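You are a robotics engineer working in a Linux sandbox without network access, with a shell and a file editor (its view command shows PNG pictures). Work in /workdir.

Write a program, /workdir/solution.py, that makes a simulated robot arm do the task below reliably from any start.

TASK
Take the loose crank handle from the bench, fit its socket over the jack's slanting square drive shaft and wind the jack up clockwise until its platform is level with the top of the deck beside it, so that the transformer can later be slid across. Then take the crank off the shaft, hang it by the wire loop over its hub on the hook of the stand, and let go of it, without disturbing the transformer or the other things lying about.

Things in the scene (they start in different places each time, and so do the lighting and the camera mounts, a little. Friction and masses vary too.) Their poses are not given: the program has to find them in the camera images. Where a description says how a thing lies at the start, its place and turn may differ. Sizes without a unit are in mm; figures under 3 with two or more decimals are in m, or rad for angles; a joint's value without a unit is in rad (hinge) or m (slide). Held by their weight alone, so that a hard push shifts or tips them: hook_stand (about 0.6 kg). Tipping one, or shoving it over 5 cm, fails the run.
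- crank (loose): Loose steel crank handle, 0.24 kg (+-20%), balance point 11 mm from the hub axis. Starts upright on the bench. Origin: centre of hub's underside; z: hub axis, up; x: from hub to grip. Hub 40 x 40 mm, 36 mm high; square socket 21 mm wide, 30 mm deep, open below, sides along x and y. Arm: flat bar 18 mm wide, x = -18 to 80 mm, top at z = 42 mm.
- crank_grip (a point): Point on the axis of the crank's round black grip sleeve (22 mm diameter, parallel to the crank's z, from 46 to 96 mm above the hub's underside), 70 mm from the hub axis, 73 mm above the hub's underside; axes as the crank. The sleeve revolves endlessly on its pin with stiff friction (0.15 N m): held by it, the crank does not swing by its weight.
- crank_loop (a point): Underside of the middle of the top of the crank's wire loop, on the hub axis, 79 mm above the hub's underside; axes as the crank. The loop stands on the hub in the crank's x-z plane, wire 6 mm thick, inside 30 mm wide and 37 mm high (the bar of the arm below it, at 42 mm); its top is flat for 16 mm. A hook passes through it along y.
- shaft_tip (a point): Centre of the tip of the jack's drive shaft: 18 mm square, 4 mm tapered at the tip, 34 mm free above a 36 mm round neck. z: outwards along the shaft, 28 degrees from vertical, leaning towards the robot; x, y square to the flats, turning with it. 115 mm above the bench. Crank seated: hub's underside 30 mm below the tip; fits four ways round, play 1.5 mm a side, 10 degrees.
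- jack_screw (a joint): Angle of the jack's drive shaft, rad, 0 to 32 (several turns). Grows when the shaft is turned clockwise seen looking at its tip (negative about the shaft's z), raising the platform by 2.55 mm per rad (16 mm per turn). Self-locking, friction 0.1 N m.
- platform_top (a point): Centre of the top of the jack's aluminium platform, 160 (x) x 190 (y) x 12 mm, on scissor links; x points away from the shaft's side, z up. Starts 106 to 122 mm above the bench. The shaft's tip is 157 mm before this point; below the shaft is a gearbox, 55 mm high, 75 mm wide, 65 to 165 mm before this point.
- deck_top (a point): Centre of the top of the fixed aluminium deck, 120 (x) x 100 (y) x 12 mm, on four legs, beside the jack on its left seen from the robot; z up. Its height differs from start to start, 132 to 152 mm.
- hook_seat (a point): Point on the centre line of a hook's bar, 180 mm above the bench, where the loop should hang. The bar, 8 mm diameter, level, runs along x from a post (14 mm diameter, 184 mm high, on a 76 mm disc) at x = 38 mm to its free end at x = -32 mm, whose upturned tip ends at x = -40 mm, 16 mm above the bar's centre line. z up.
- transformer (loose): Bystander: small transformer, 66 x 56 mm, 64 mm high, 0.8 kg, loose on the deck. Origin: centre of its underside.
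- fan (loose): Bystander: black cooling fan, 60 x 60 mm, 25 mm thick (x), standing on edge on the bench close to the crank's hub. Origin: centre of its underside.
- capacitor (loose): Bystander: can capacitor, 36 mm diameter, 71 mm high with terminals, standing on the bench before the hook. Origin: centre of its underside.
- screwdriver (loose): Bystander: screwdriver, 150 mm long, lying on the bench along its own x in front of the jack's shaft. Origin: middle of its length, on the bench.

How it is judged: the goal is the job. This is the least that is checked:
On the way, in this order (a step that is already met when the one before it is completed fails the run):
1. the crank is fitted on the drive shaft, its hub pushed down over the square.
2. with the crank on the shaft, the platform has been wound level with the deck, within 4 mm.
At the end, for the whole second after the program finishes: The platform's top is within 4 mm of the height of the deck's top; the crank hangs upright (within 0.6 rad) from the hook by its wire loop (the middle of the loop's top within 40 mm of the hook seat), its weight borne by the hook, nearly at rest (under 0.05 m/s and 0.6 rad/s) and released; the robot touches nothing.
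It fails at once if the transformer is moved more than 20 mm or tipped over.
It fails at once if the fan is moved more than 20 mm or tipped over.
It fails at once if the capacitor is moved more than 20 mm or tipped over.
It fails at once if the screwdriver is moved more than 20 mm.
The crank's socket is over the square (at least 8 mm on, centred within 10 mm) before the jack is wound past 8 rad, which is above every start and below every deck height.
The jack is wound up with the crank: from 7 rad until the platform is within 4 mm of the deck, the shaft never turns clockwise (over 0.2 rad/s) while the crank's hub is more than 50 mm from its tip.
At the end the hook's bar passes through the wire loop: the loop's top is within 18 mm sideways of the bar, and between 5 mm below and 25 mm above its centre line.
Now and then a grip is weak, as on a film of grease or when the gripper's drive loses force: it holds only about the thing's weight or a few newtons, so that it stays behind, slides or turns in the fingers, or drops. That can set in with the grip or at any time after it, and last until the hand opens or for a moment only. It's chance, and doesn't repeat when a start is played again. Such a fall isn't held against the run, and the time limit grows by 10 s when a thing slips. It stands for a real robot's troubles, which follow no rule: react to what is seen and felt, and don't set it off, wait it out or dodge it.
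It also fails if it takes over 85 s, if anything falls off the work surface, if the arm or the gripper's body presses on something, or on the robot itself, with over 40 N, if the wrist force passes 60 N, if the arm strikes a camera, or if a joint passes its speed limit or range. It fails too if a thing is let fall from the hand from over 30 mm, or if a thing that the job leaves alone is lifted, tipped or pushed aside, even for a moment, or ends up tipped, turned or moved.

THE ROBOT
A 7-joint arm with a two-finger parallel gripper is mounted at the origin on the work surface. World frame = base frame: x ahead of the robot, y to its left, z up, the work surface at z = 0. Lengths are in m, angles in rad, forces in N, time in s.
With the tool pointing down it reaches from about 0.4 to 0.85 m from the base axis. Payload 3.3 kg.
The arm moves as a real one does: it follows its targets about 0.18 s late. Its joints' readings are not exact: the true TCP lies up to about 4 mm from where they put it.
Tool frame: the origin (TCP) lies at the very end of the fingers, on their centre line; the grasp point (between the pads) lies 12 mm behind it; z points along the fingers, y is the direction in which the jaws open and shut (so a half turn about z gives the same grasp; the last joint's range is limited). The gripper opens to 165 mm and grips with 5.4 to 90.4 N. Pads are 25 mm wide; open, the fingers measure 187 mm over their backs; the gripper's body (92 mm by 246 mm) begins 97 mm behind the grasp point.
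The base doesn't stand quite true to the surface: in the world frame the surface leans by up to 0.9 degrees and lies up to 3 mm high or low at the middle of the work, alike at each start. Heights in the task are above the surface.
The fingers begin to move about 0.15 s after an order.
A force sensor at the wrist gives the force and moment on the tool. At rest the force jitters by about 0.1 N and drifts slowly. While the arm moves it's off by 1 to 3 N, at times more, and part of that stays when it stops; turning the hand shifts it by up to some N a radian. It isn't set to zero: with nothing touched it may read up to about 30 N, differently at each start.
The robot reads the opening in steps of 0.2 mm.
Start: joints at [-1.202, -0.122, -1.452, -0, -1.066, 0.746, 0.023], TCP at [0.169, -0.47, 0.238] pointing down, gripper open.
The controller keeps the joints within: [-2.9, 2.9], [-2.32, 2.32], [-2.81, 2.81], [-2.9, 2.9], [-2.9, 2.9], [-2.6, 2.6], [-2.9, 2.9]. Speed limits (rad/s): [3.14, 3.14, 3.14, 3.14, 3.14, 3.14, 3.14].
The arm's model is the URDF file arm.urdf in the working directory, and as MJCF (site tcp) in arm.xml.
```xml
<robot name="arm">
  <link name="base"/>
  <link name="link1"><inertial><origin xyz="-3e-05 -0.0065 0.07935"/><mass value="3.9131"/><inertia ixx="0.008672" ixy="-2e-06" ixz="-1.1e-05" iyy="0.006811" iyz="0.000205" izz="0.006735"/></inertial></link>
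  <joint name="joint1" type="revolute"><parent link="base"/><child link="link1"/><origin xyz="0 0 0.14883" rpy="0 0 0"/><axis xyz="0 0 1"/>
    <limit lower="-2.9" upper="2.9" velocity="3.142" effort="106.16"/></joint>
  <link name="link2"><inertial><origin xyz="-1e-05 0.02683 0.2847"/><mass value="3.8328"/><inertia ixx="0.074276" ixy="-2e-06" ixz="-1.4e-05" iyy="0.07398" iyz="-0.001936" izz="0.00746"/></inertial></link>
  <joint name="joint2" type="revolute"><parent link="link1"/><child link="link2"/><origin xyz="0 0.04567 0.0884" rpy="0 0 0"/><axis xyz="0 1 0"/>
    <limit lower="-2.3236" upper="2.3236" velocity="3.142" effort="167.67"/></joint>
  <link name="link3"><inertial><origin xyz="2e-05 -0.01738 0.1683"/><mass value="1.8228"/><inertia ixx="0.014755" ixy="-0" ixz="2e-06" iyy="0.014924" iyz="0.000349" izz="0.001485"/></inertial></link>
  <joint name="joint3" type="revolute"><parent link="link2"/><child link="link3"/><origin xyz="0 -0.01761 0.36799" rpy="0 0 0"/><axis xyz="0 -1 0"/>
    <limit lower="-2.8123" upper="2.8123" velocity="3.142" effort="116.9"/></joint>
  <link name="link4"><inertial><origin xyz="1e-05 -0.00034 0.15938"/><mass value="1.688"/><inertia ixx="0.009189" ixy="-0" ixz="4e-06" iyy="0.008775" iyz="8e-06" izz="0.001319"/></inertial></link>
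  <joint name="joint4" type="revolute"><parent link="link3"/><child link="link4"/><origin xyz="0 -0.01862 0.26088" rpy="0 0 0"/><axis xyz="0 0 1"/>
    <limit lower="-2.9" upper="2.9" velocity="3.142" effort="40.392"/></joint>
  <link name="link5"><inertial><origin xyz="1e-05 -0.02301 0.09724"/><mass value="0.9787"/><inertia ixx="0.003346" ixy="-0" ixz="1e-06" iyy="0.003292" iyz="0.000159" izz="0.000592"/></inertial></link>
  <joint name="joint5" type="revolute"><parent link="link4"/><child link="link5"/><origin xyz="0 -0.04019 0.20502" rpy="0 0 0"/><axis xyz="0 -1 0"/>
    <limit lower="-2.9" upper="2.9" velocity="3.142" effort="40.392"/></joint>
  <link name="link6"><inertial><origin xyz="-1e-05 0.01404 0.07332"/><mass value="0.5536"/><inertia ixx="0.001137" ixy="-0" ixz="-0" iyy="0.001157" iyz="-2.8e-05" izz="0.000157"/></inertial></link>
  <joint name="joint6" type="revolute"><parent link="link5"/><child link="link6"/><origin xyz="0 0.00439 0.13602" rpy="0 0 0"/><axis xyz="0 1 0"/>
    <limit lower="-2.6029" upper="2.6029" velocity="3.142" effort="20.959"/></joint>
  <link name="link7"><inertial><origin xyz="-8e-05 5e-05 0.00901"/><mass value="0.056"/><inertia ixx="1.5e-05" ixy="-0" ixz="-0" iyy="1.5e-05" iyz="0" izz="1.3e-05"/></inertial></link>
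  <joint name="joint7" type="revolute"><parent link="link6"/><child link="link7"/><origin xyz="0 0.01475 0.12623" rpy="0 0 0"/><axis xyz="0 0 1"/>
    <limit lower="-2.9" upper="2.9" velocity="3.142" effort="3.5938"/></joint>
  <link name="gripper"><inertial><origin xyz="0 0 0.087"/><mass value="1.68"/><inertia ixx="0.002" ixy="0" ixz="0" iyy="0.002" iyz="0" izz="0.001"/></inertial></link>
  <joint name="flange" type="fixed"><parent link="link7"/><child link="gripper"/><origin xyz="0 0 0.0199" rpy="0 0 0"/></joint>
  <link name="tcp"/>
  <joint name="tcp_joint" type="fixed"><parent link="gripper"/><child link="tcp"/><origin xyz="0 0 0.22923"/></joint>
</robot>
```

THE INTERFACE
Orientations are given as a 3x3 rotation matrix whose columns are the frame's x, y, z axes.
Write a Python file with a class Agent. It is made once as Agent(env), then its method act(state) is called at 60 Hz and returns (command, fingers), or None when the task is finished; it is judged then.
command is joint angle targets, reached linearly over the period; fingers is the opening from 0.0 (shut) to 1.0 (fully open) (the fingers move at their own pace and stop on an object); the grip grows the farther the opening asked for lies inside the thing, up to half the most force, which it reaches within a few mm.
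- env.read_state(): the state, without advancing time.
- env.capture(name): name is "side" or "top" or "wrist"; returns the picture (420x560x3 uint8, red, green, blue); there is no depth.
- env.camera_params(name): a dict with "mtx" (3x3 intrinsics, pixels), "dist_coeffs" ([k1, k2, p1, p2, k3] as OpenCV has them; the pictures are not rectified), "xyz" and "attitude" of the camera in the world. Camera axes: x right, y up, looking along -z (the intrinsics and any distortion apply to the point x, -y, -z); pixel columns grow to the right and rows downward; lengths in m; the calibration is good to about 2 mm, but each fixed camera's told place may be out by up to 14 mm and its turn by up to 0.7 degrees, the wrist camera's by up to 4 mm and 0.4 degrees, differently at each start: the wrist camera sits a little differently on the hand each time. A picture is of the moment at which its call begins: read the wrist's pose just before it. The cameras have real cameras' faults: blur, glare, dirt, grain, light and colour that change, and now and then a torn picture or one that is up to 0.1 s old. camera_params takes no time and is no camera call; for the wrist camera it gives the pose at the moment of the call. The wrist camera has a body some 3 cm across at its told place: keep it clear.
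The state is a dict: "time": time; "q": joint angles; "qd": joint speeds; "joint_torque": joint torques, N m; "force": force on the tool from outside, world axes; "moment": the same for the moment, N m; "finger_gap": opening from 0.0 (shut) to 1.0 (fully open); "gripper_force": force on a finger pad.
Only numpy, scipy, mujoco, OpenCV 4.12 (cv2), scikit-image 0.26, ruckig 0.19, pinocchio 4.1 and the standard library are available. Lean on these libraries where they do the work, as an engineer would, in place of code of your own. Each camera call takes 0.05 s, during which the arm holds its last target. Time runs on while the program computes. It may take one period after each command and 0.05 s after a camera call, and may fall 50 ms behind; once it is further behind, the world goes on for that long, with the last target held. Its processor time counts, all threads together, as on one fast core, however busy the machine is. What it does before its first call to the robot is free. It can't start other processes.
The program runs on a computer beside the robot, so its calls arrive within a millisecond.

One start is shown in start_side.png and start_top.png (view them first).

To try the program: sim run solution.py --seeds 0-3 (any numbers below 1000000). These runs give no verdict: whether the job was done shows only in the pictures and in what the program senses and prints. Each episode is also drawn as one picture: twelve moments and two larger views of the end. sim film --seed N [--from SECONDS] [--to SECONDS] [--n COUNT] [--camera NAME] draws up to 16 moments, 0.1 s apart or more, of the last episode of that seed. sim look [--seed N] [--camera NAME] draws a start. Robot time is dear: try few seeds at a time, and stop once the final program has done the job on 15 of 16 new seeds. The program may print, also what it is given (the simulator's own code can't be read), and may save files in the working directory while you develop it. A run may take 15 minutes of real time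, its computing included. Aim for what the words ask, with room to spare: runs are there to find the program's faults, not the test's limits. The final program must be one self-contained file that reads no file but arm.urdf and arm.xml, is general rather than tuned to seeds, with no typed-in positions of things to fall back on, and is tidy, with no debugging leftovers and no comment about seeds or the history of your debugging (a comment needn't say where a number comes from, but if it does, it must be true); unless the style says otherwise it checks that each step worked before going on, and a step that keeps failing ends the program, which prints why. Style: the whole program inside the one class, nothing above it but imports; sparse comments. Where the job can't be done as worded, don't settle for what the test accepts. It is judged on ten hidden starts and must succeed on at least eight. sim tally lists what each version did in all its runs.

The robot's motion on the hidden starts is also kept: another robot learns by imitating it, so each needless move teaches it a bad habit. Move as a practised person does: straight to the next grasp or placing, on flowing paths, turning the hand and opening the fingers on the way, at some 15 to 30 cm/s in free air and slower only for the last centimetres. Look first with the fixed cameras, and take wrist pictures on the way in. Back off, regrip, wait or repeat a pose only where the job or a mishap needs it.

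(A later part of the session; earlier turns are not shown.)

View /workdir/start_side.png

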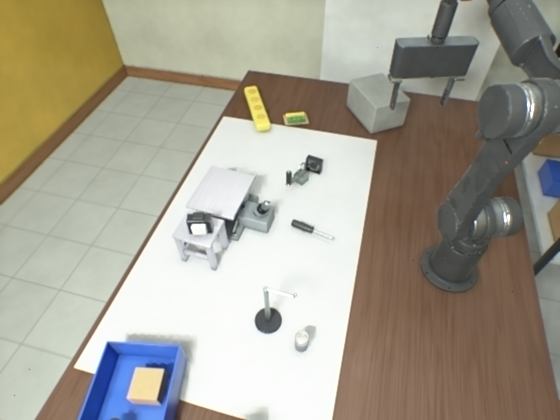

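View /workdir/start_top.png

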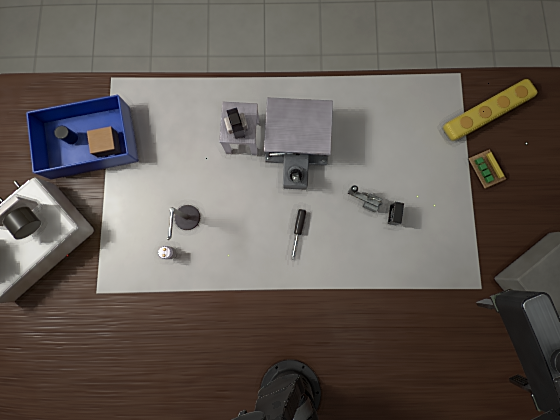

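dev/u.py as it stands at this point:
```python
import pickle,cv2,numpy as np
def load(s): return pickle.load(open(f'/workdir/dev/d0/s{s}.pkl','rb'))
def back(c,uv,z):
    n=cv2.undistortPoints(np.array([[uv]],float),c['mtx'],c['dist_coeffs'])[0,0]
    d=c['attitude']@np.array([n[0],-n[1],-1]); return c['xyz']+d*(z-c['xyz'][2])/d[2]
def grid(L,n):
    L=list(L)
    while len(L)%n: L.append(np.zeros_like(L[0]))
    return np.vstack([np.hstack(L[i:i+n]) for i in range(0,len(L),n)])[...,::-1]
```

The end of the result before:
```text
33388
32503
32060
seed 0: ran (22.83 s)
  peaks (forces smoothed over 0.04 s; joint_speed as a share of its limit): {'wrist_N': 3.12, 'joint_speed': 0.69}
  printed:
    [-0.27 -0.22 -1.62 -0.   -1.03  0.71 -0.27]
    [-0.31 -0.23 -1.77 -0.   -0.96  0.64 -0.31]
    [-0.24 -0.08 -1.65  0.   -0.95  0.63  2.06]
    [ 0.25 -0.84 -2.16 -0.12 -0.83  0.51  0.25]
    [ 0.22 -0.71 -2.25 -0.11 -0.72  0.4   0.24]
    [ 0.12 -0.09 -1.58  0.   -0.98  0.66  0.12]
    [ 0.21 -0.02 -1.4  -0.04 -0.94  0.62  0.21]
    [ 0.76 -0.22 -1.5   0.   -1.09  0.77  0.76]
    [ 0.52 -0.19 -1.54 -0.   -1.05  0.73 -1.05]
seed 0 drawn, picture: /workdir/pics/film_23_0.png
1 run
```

```bash
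cd /workdir && python - <<'E'
import sys; sys.path.insert(0,'dev')
from u import *
log,pics,fixed=pickle.load(open('dev/p1_33388.pkl','rb'))
cv2.imwrite('dev/a.png',grid([p[2] for p in pics[1:13]],3))
t=np.array([l[0]['time'] for l in log]);q=np.array([l[0]['q'] for l in log]);u=np.array([l[1] for l in log])
print(np.diff(t)[55:70])
from scipy.optimize import least_squares
from scipy.signal import lsim
tt=np.arange(0.2,t[-1],1/600)
for j in (0,1,2,6):
    # command reached linearly over the period after it
    tk=np.c_[t,t+1/60-1e-6].ravel(); uk=np.c_[np.r_[u[0,j],u[:-1,j]],u[:,j]].ravel()
    def f(x):
        U=np.interp(tt-x[0],tk,uk)
        y=lsim(([1],[x[2],x[1],1]),U-U[0],tt-tt[0])[1]+U[0]
        return np.interp(t,tt,y)-q[:,j]
    r=least_squares(f,[.05,.13,.003],diff_step=1e-3); print(j,r.x,np.abs(r.fun).max(),r.fun.std())
F=np.array([l[0]['force'] for l in log]);M=np.array([l[0]['moment'] for l in log])
for i in range(0,len(t),20): print(round(t[i],2),F[i].round(2),M[i].round(3),round(log[i][0]['finger_gap'],3),(1e3*(q[i]-u[i])).round(1))
E
```

View /workdir/dev/a.png

View /workdir/pics/film_23_0.png

```text
[0.0166 0.0167 0.0167 0.0166 0.0167 0.0667 0.0166 0.0167 0.0167 0.0166
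 0.0167 0.0167 0.0166 0.0167 0.0167]
0 [0.0653284  0.10636412 0.00328578] 0.004373522561805621 0.0012960550028941048
1 [0.05706813 0.11774477 0.00275338] 0.004053605235234153 0.0010937173860437882
2 [7.99071951e-02 9.84646753e-02 9.69879953e-07] 0.00518310931452115 0.0019995199958308717
6 [0.02689737 0.14667414 0.00614207] 0.003735590818992468 0.0009938311956823435
0.15 [  4.23   8.18 -13.6 ] [ 0.281 -0.282 -0.067] 1.0 [-0.   0.2  0.4 -0.  -0.8 -0.7 -0. ]
0.48 [  3.95   7.74 -13.71] [ 0.258 -0.221 -0.081] 0.774 [-27.3  21.7  20.5  -0.7  -1.4  -1.6  16.2]
0.82 [  1.14   7.12 -12.73] [ 0.243 -0.218 -0.072] 0.357 [-100.4   56.3   56.8   -0.9   -1.4    0.2   42.1]
1.15 [  4.32   8.02 -13.56] [ 0.295 -0.221 -0.056] 0.35 [-168.9   37.    43.4   -1.1   -4.4    4.8   42. ]
1.53 [  2.71  10.13 -14.36] [ 0.473 -0.247 -0.024] 0.35 [-143.4  -28.4   -8.2    0.6  -10.1   10.7   35. ]
1.97 [  4.86   8.01 -14.24] [ 0.515 -0.241 -0.006] 0.35 [-36.2 -22.7 -17.2   1.4  -4.2   4.8  13.1]
2.3 [  2.75   8.12 -13.49] [ 0.403 -0.154 -0.009] 0.35 [-1.2 -2.  -1.8  0.  -0.5  0.5  0.2]
2.63 [  2.69   7.71 -13.69] [ 0.389 -0.141  0.007] 0.35 [-0.6 -0.1 -0.1 -0.2 -0.1  0.1 -0.2]
3.02 [  2.7    7.25 -13.54] [ 0.372 -0.148 -0.   ] 0.35 [ 3.9  1.7 13.5 -0.2 -5.4  7.3  3.8]
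3.35 [  2.63   6.52 -13.05] [ 0.396 -0.137  0.005] 0.35 [ 16.6   4.6  49.   -0.2 -22.2  21.2  15.3]
3.68 [  2.91   7.33 -13.89] [ 0.355 -0.118  0.006] 0.35 [  7.5   0.1  21.4  -0.2 -11.3  12.6   7.7]
4.02 [  2.61   7.87 -13.57] [ 0.383 -0.127  0.005] 0.35 [-0.3 -0.1  1.  -0.2 -0.3  0.7  0.3]
4.35 [  3.02   7.77 -13.61] [ 0.393 -0.138 -0.008] 0.35 [ 0.5 -0.2  0.2 -0.2  0.   0.1 -0. ]
4.73 [  3.17   7.46 -13.36] [ 0.394 -0.135 -0.015] 0.35 [ -2.   -4.   -2.9  -0.2  -0.4   0.4 -54. ]
5.07 [  3.22   6.91 -15.01] [ 0.393 -0.147 -0.02 ] 0.35 [-1.020e+01 -1.750e+01 -1.600e+01 -2.000e-01 -1.800e+00  1.700e+00
 -2.448e+02]
5.4 [  2.3    9.19 -15.33] [ 0.336 -0.234 -0.042] 0.35 [-1.470e+01 -2.690e+01 -2.400e+01 -2.000e-01 -2.400e+00  2.400e+00
 -3.971e+02]
5.73 [  5.72   7.22 -11.98] [ 0.275 -0.294 -0.087] 0.35 [-1.380e+01 -2.660e+01 -2.450e+01 -2.000e-01 -1.900e+00  1.900e+00
 -3.887e+02]
6.07 [  4.77   8.7  -12.98] [ 0.217 -0.289 -0.088] 0.35 [-8.600e+00 -1.670e+01 -1.670e+01 -2.000e-01 -9.000e-01 -2.000e+00
 -2.263e+02]
6.4 [  4.9    7.41 -14.1 ] [ 0.159 -0.266 -0.078] 0.35 [ -3.3  -5.2  -6.8  -0.2  -0.1  -4.2 -40.4]
6.73 [  5.     7.38 -13.5 ] [ 0.16  -0.251 -0.083] 0.35 [-0.9 -1.  -1.5 -0.2  0.  -2.3 -0.3]
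7.12 [  4.87   7.51 -13.65] [ 0.153 -0.249 -0.09 ] 0.35 [ 0.   0.  -0.1  0.   0.  -0.4  0.4]
7.45 [  5.11   7.78 -13.78] [ 0.142 -0.303 -0.072] 0.35 [-15.9  16.5  13.8  10.9  -2.5   2.8  28.9]
7.78 [  5.8    7.95 -14.04] [ 0.202 -0.266 -0.083] 0.35 [-58.8  54.9  44.8  33.3  -9.4  11.1 105.3]
8.12 [  4.16   8.13 -13.05] [ 0.402 -0.153 -0.063] 0.35 [-91.4  98.6  77.9  47.1 -16.7  21.9 183.7]
8.45 [  2.38   7.49 -13.26] [0.611 0.121 0.002] 0.35 [-81.9 118.4  84.7  31.4 -18.   23.3 239. ]
8.78 [  6.1    8.83 -14.09] [0.671 0.473 0.071] 0.35 [-36.3  93.6  56.7  -8.4 -13.7  19.  248. ]
9.17 [  3.51   7.61 -14.37] [0.507 0.729 0.132] 0.35 [  3.5  38.2  19.2 -29.1  -6.2  11.6 157.1]
9.5 [  2.66   7.72 -13.95] [0.421 0.817 0.144] 0.35 [ 6.4  6.2  4.3 -9.5 -1.9  7.3 34.5]
9.83 [  3.07   7.35 -13.97] [0.356 0.818 0.118] 0.35 [ 1.5  0.1  0.5 -0.7 -0.3  1.7  0.3]
10.17 [  2.88   7.53 -13.93] [0.358 0.805 0.133] 0.35 [-0.1  0.1  0.  -0.1 -0.   0.3 -0.3]
10.55 [  3.11   7.45 -12.93] [0.363 0.818 0.139] 0.35 [  6.2 -16.9  16.9  -2.1 -15.9  16.1   2.5]
10.88 [  3.06   7.13 -13.36] [0.372 0.828 0.138] 0.35 [ 11.6 -43.9  28.7  -2.6 -36.5  36.5   3.4]
11.22 [  2.57   8.32 -15.84] [0.362 0.843 0.137] 0.35 [  2.6 -13.    5.8  -0.3 -10.3  10.2   0.6]
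11.55 [  3.16   7.79 -14.06] [0.362 0.824 0.145] 0.35 [ 0.1 -0.6  0.4 -0.  -0.2  0.2  0. ]
11.93 [  3.27   7.67 -14.08] [0.399 0.837 0.139] 0.35 [ 0.2 -0.4 -0.2 -0.1  0.1 -0.1  0.1]
12.27 [  2.55   7.91 -14.55] [0.389 0.829 0.139] 0.35 [ 12.2 -56.  -59.4 -15.5  21.  -20.8  17.2]
12.6 [  3.07   8.65 -13.63] [0.378 0.633 0.101] 0.35 [  23.1 -134.  -142.2  -27.2   54.9  -54.8   30. ]
12.93 [  3.24   7.26 -13.89] [0.373 0.22  0.059] 0.35 [  15.4 -123.3 -137.8  -16.6   57.9  -57.7   17.3]
13.27 [  2.64   8.19 -13.79] [ 0.398 -0.09   0.014] 0.35 [  4.  -40.6 -48.2  -4.5  22.1 -21.8   4.2]
13.6 [  2.77   7.71 -13.85] [ 0.375 -0.145  0.006] 0.35 [ 0.1 -1.6 -2.5 -0.2  1.3 -1.3  0.2]
13.93 [  2.95   7.78 -13.57] [ 0.379 -0.131  0.005] 0.35 [ 0.1 -0.3 -0.2  0.   0.1 -0.1 -0. ]
14.32 [  2.64   7.76 -13.7 ] [ 0.378 -0.125  0.006] 0.35 [-4.7 -1.9 -8.   1.2 -1.5  1.7 -4.5]
14.65 [  2.21   6.84 -13.6 ] [ 0.369 -0.054  0.018] 0.35 [-19.7  -9.8 -33.5   6.7  -7.6   7.1 -16.5]
14.98 [  1.97   7.7  -14.52] [0.387 0.071 0.022] 0.35 [-19.4 -15.4 -41.4  10.3  -8.8   8.8 -19.2]
15.32 [  2.46   7.62 -14.16] [0.395 0.177 0.07 ] 0.35 [ -9.5  -9.  -21.1   6.3  -4.7   4.8 -10. ]
15.65 [  3.63   7.18 -13.95] [0.413 0.234 0.071] 0.35 [-0.8 -0.6 -1.7  0.5 -0.5  0.5 -0.8]
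15.98 [  3.13   7.86 -13.95] [0.406 0.258 0.067] 0.35 [-0.2 -0.  -0.2 -0.  -0.1  0.1 -0. ]
16.37 [  3.06   7.51 -13.86] [0.381 0.255 0.062] 0.35 [-2.3  2.   1.4  0.2  0.8 -0.8 -2.2]
16.7 [  3.01   7.04 -14.01] [0.26  0.197 0.024] 0.35 [-35.8  27.6  20.9   1.6  13.  -12.5 -29.6]
17.03 [  2.81   6.61 -11.96] [0.372 0.134 0.04 ] 0.35 [-76.1  44.6  27.8   1.1  24.6 -24.5 -72.4]
17.37 [  3.14   7.27 -14.73] [0.386 0.063 0.047] 0.35 [-97.5  32.4  14.3  -9.9  27.3 -27.2 -96.8]
17.7 [  0.56   7.69 -13.67] [ 0.432 -0.018  0.023] 0.35 [-70.9   8.6  -1.4 -14.6  17.1 -17.1 -80.3]
18.03 [  1.59   7.97 -13.77] [ 0.432 -0.084  0.003] 0.35 [-22.2  -0.4  -6.3  -6.8   5.1  -5.1 -29.6]
18.37 [  2.93   7.34 -13.31] [ 0.385 -0.141  0.002] 0.35 [-1.  -0.5 -0.8 -0.8  0.3 -0.6 -1.8]
18.7 [  3.14   7.44 -13.71] [ 0.385 -0.121  0.01 ] 0.35 [-0.5 -0.5 -0.1 -0.2  0.  -2.1 -0.1]
19.08 [  2.86   7.48 -13.8 ] [ 0.383 -0.158 -0.009] 0.35 [ 3.1 -0.5  1.1 -0.  -0.5  0.1 23.2]
19.42 [  2.52   7.77 -13.85] [ 0.414 -0.085  0.022] 0.35 [ 22.9  -1.   10.5   0.2  -5.7   5.2 157.4]
19.75 [  1.45   6.86 -13.13] [ 0.398 -0.062  0.046] 0.35 [ 4.050e+01 -4.800e+00  1.420e+01  2.000e-01 -9.200e+00  8.500e+00
  2.899e+02]
20.08 [  2.99   6.35 -15.43] [ 0.343 -0.045  0.057] 0.35 [ 4.240e+01 -9.100e+00  1.130e+01  1.000e-01 -1.000e+01  9.300e+00
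  3.115e+02]
20.42 [  3.5    6.62 -13.82] [ 0.274 -0.035  0.07 ] 0.35 [ 2.780e+01 -8.500e+00  6.900e+00  1.000e-01 -7.600e+00  6.900e+00
  2.039e+02]
20.75 [  3.21   4.77 -14.43] [ 0.118 -0.08   0.077] 0.35 [ 4.7 -3.2  4.7  0.  -3.9  3.1 53.7]
21.08 [  3.53   5.69 -13.61] [ 0.236 -0.015  0.064] 0.35 [-0.1 -0.5  1.6  0.1 -0.9  0.7  1.6]
21.42 [  3.27   6.41 -13.36] [ 0.248 -0.019  0.085] 0.35 [ 1.7 -0.   0.2  0.4 -0.2  0.1 -0.1]
scipy/signal/_ltisys.py:1970: RuntimeWarning: overflow encountered in matmul
  xout[i] = xout[i-1] @ Ad + U[i-1] @ Bd0 + U[i] @ Bd1
scipy/signal/_ltisys.py:1972: RuntimeWarning: overflow encountered in matmul
  yout = squeeze(xout @ C.T) + squeeze(U @ D.T)
scipy/signal/_ltisys.py:1972: RuntimeWarning: invalid value encountered in matmul
  yout = squeeze(xout @ C.T) + squeeze(U @ D.T)
```

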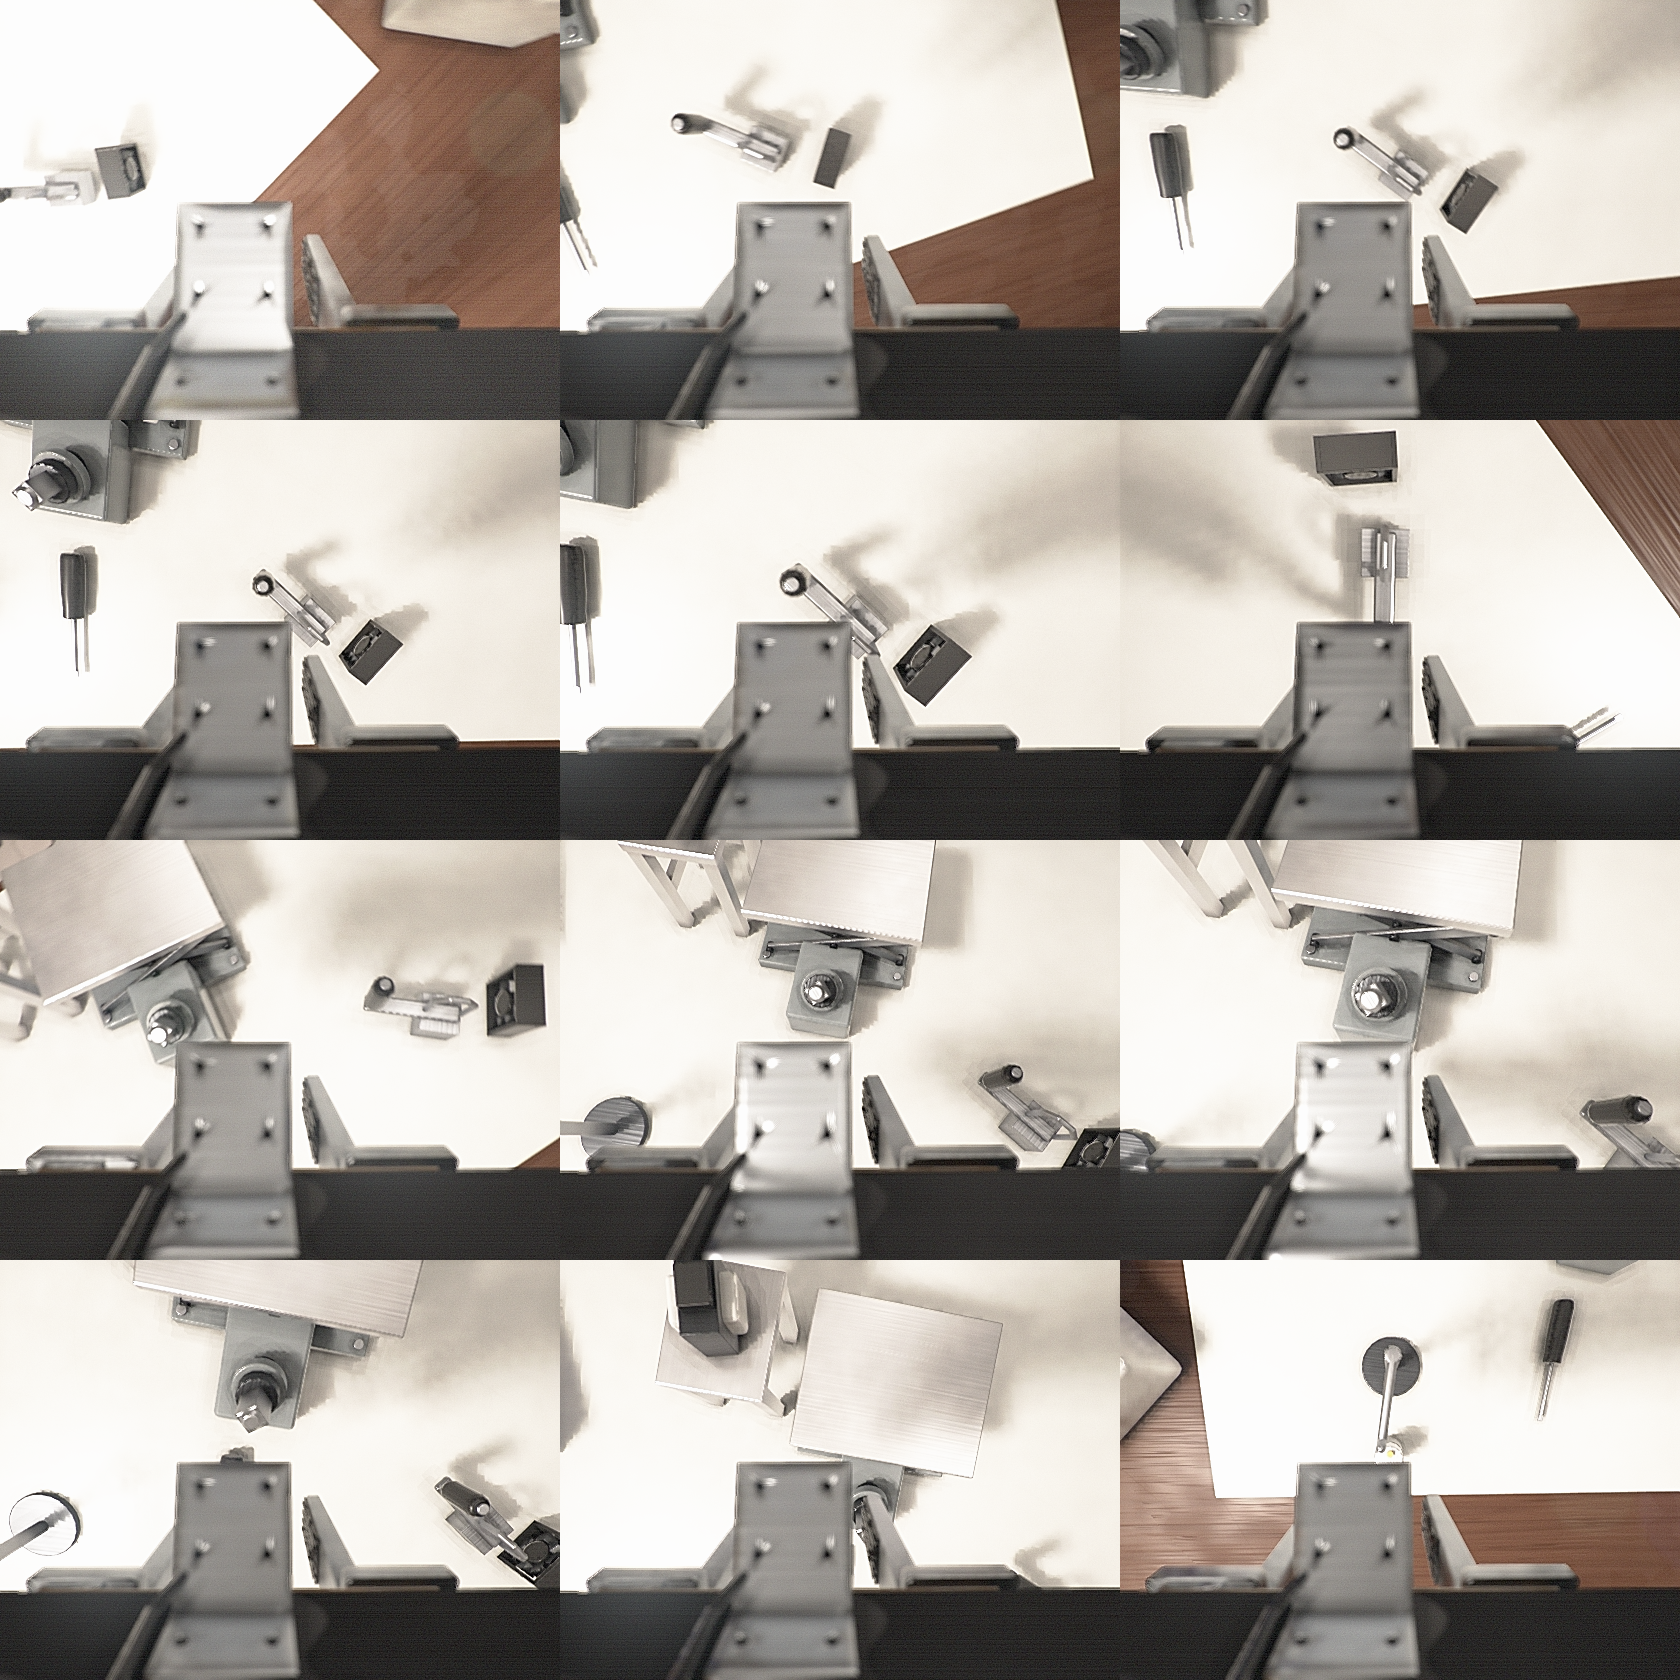

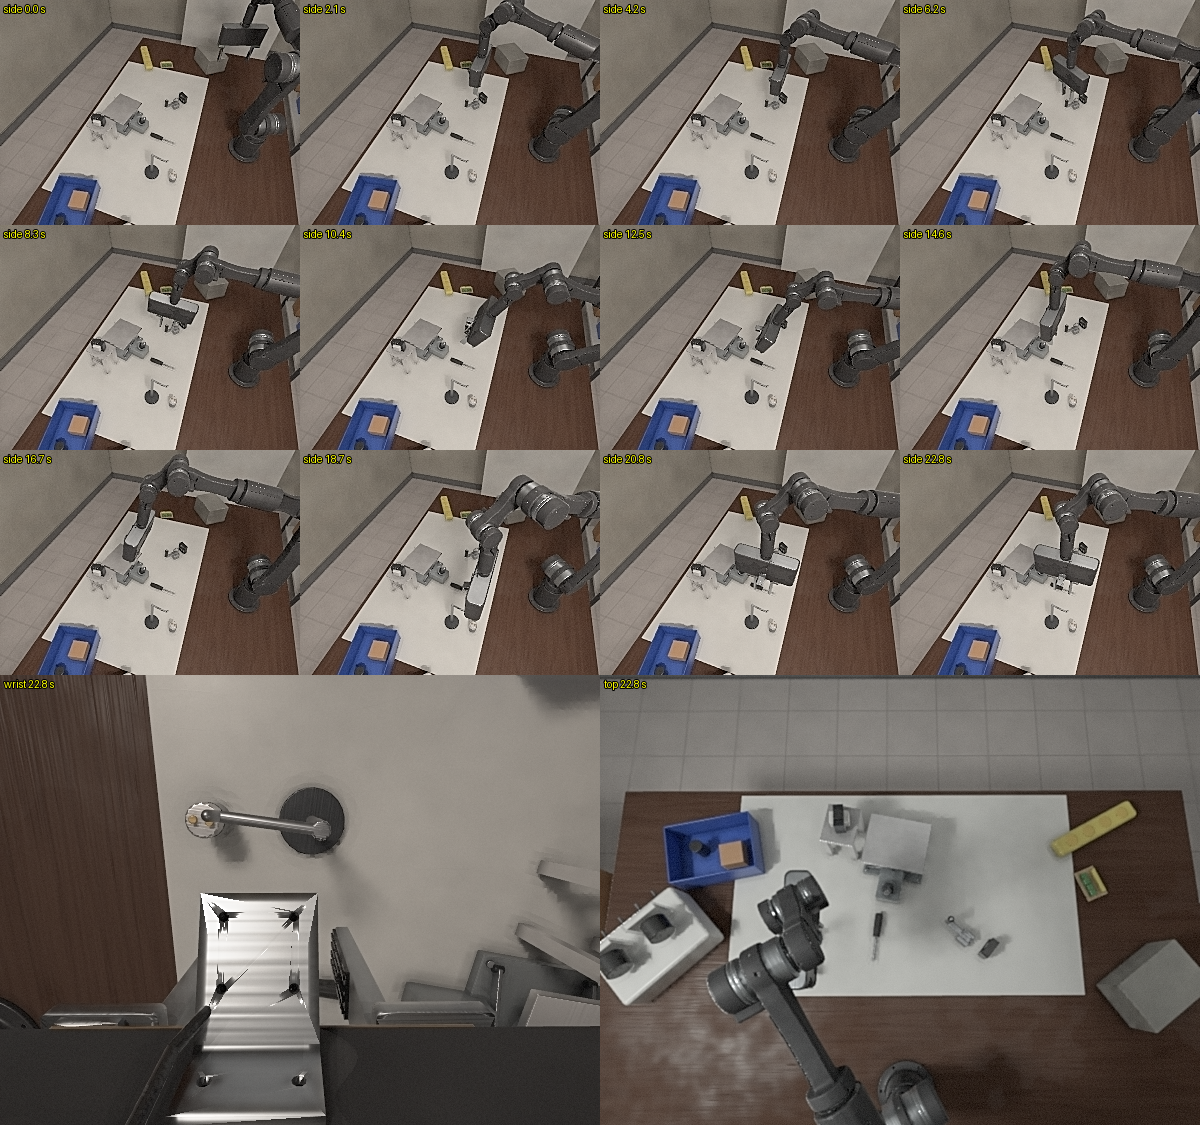

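```bash
cd /workdir && python - <<'E'
import sys; sys.path.insert(0,'dev')
from u import *
log,pics,fixed=pickle.load(open('dev/p1_33388.pkl','rb'))
def z(i,u,v,h=55): return cv2.resize(cv2.getRectSubPix(pics[i][2],(2*h,2*h),(u,v)),(550,550),interpolation=cv2.INTER_CUBIC)
cv2.imwrite('dev/a.png',grid([z(4,55,60),z(8,260,150),z(9,258,155),z(10,258,135),z(7,420,165,70),z(8,465,265,65),z(6,265,150),z(5,275,185,65),z(12,268,140,70)],3))
E
```

View /workdir/dev/a.png

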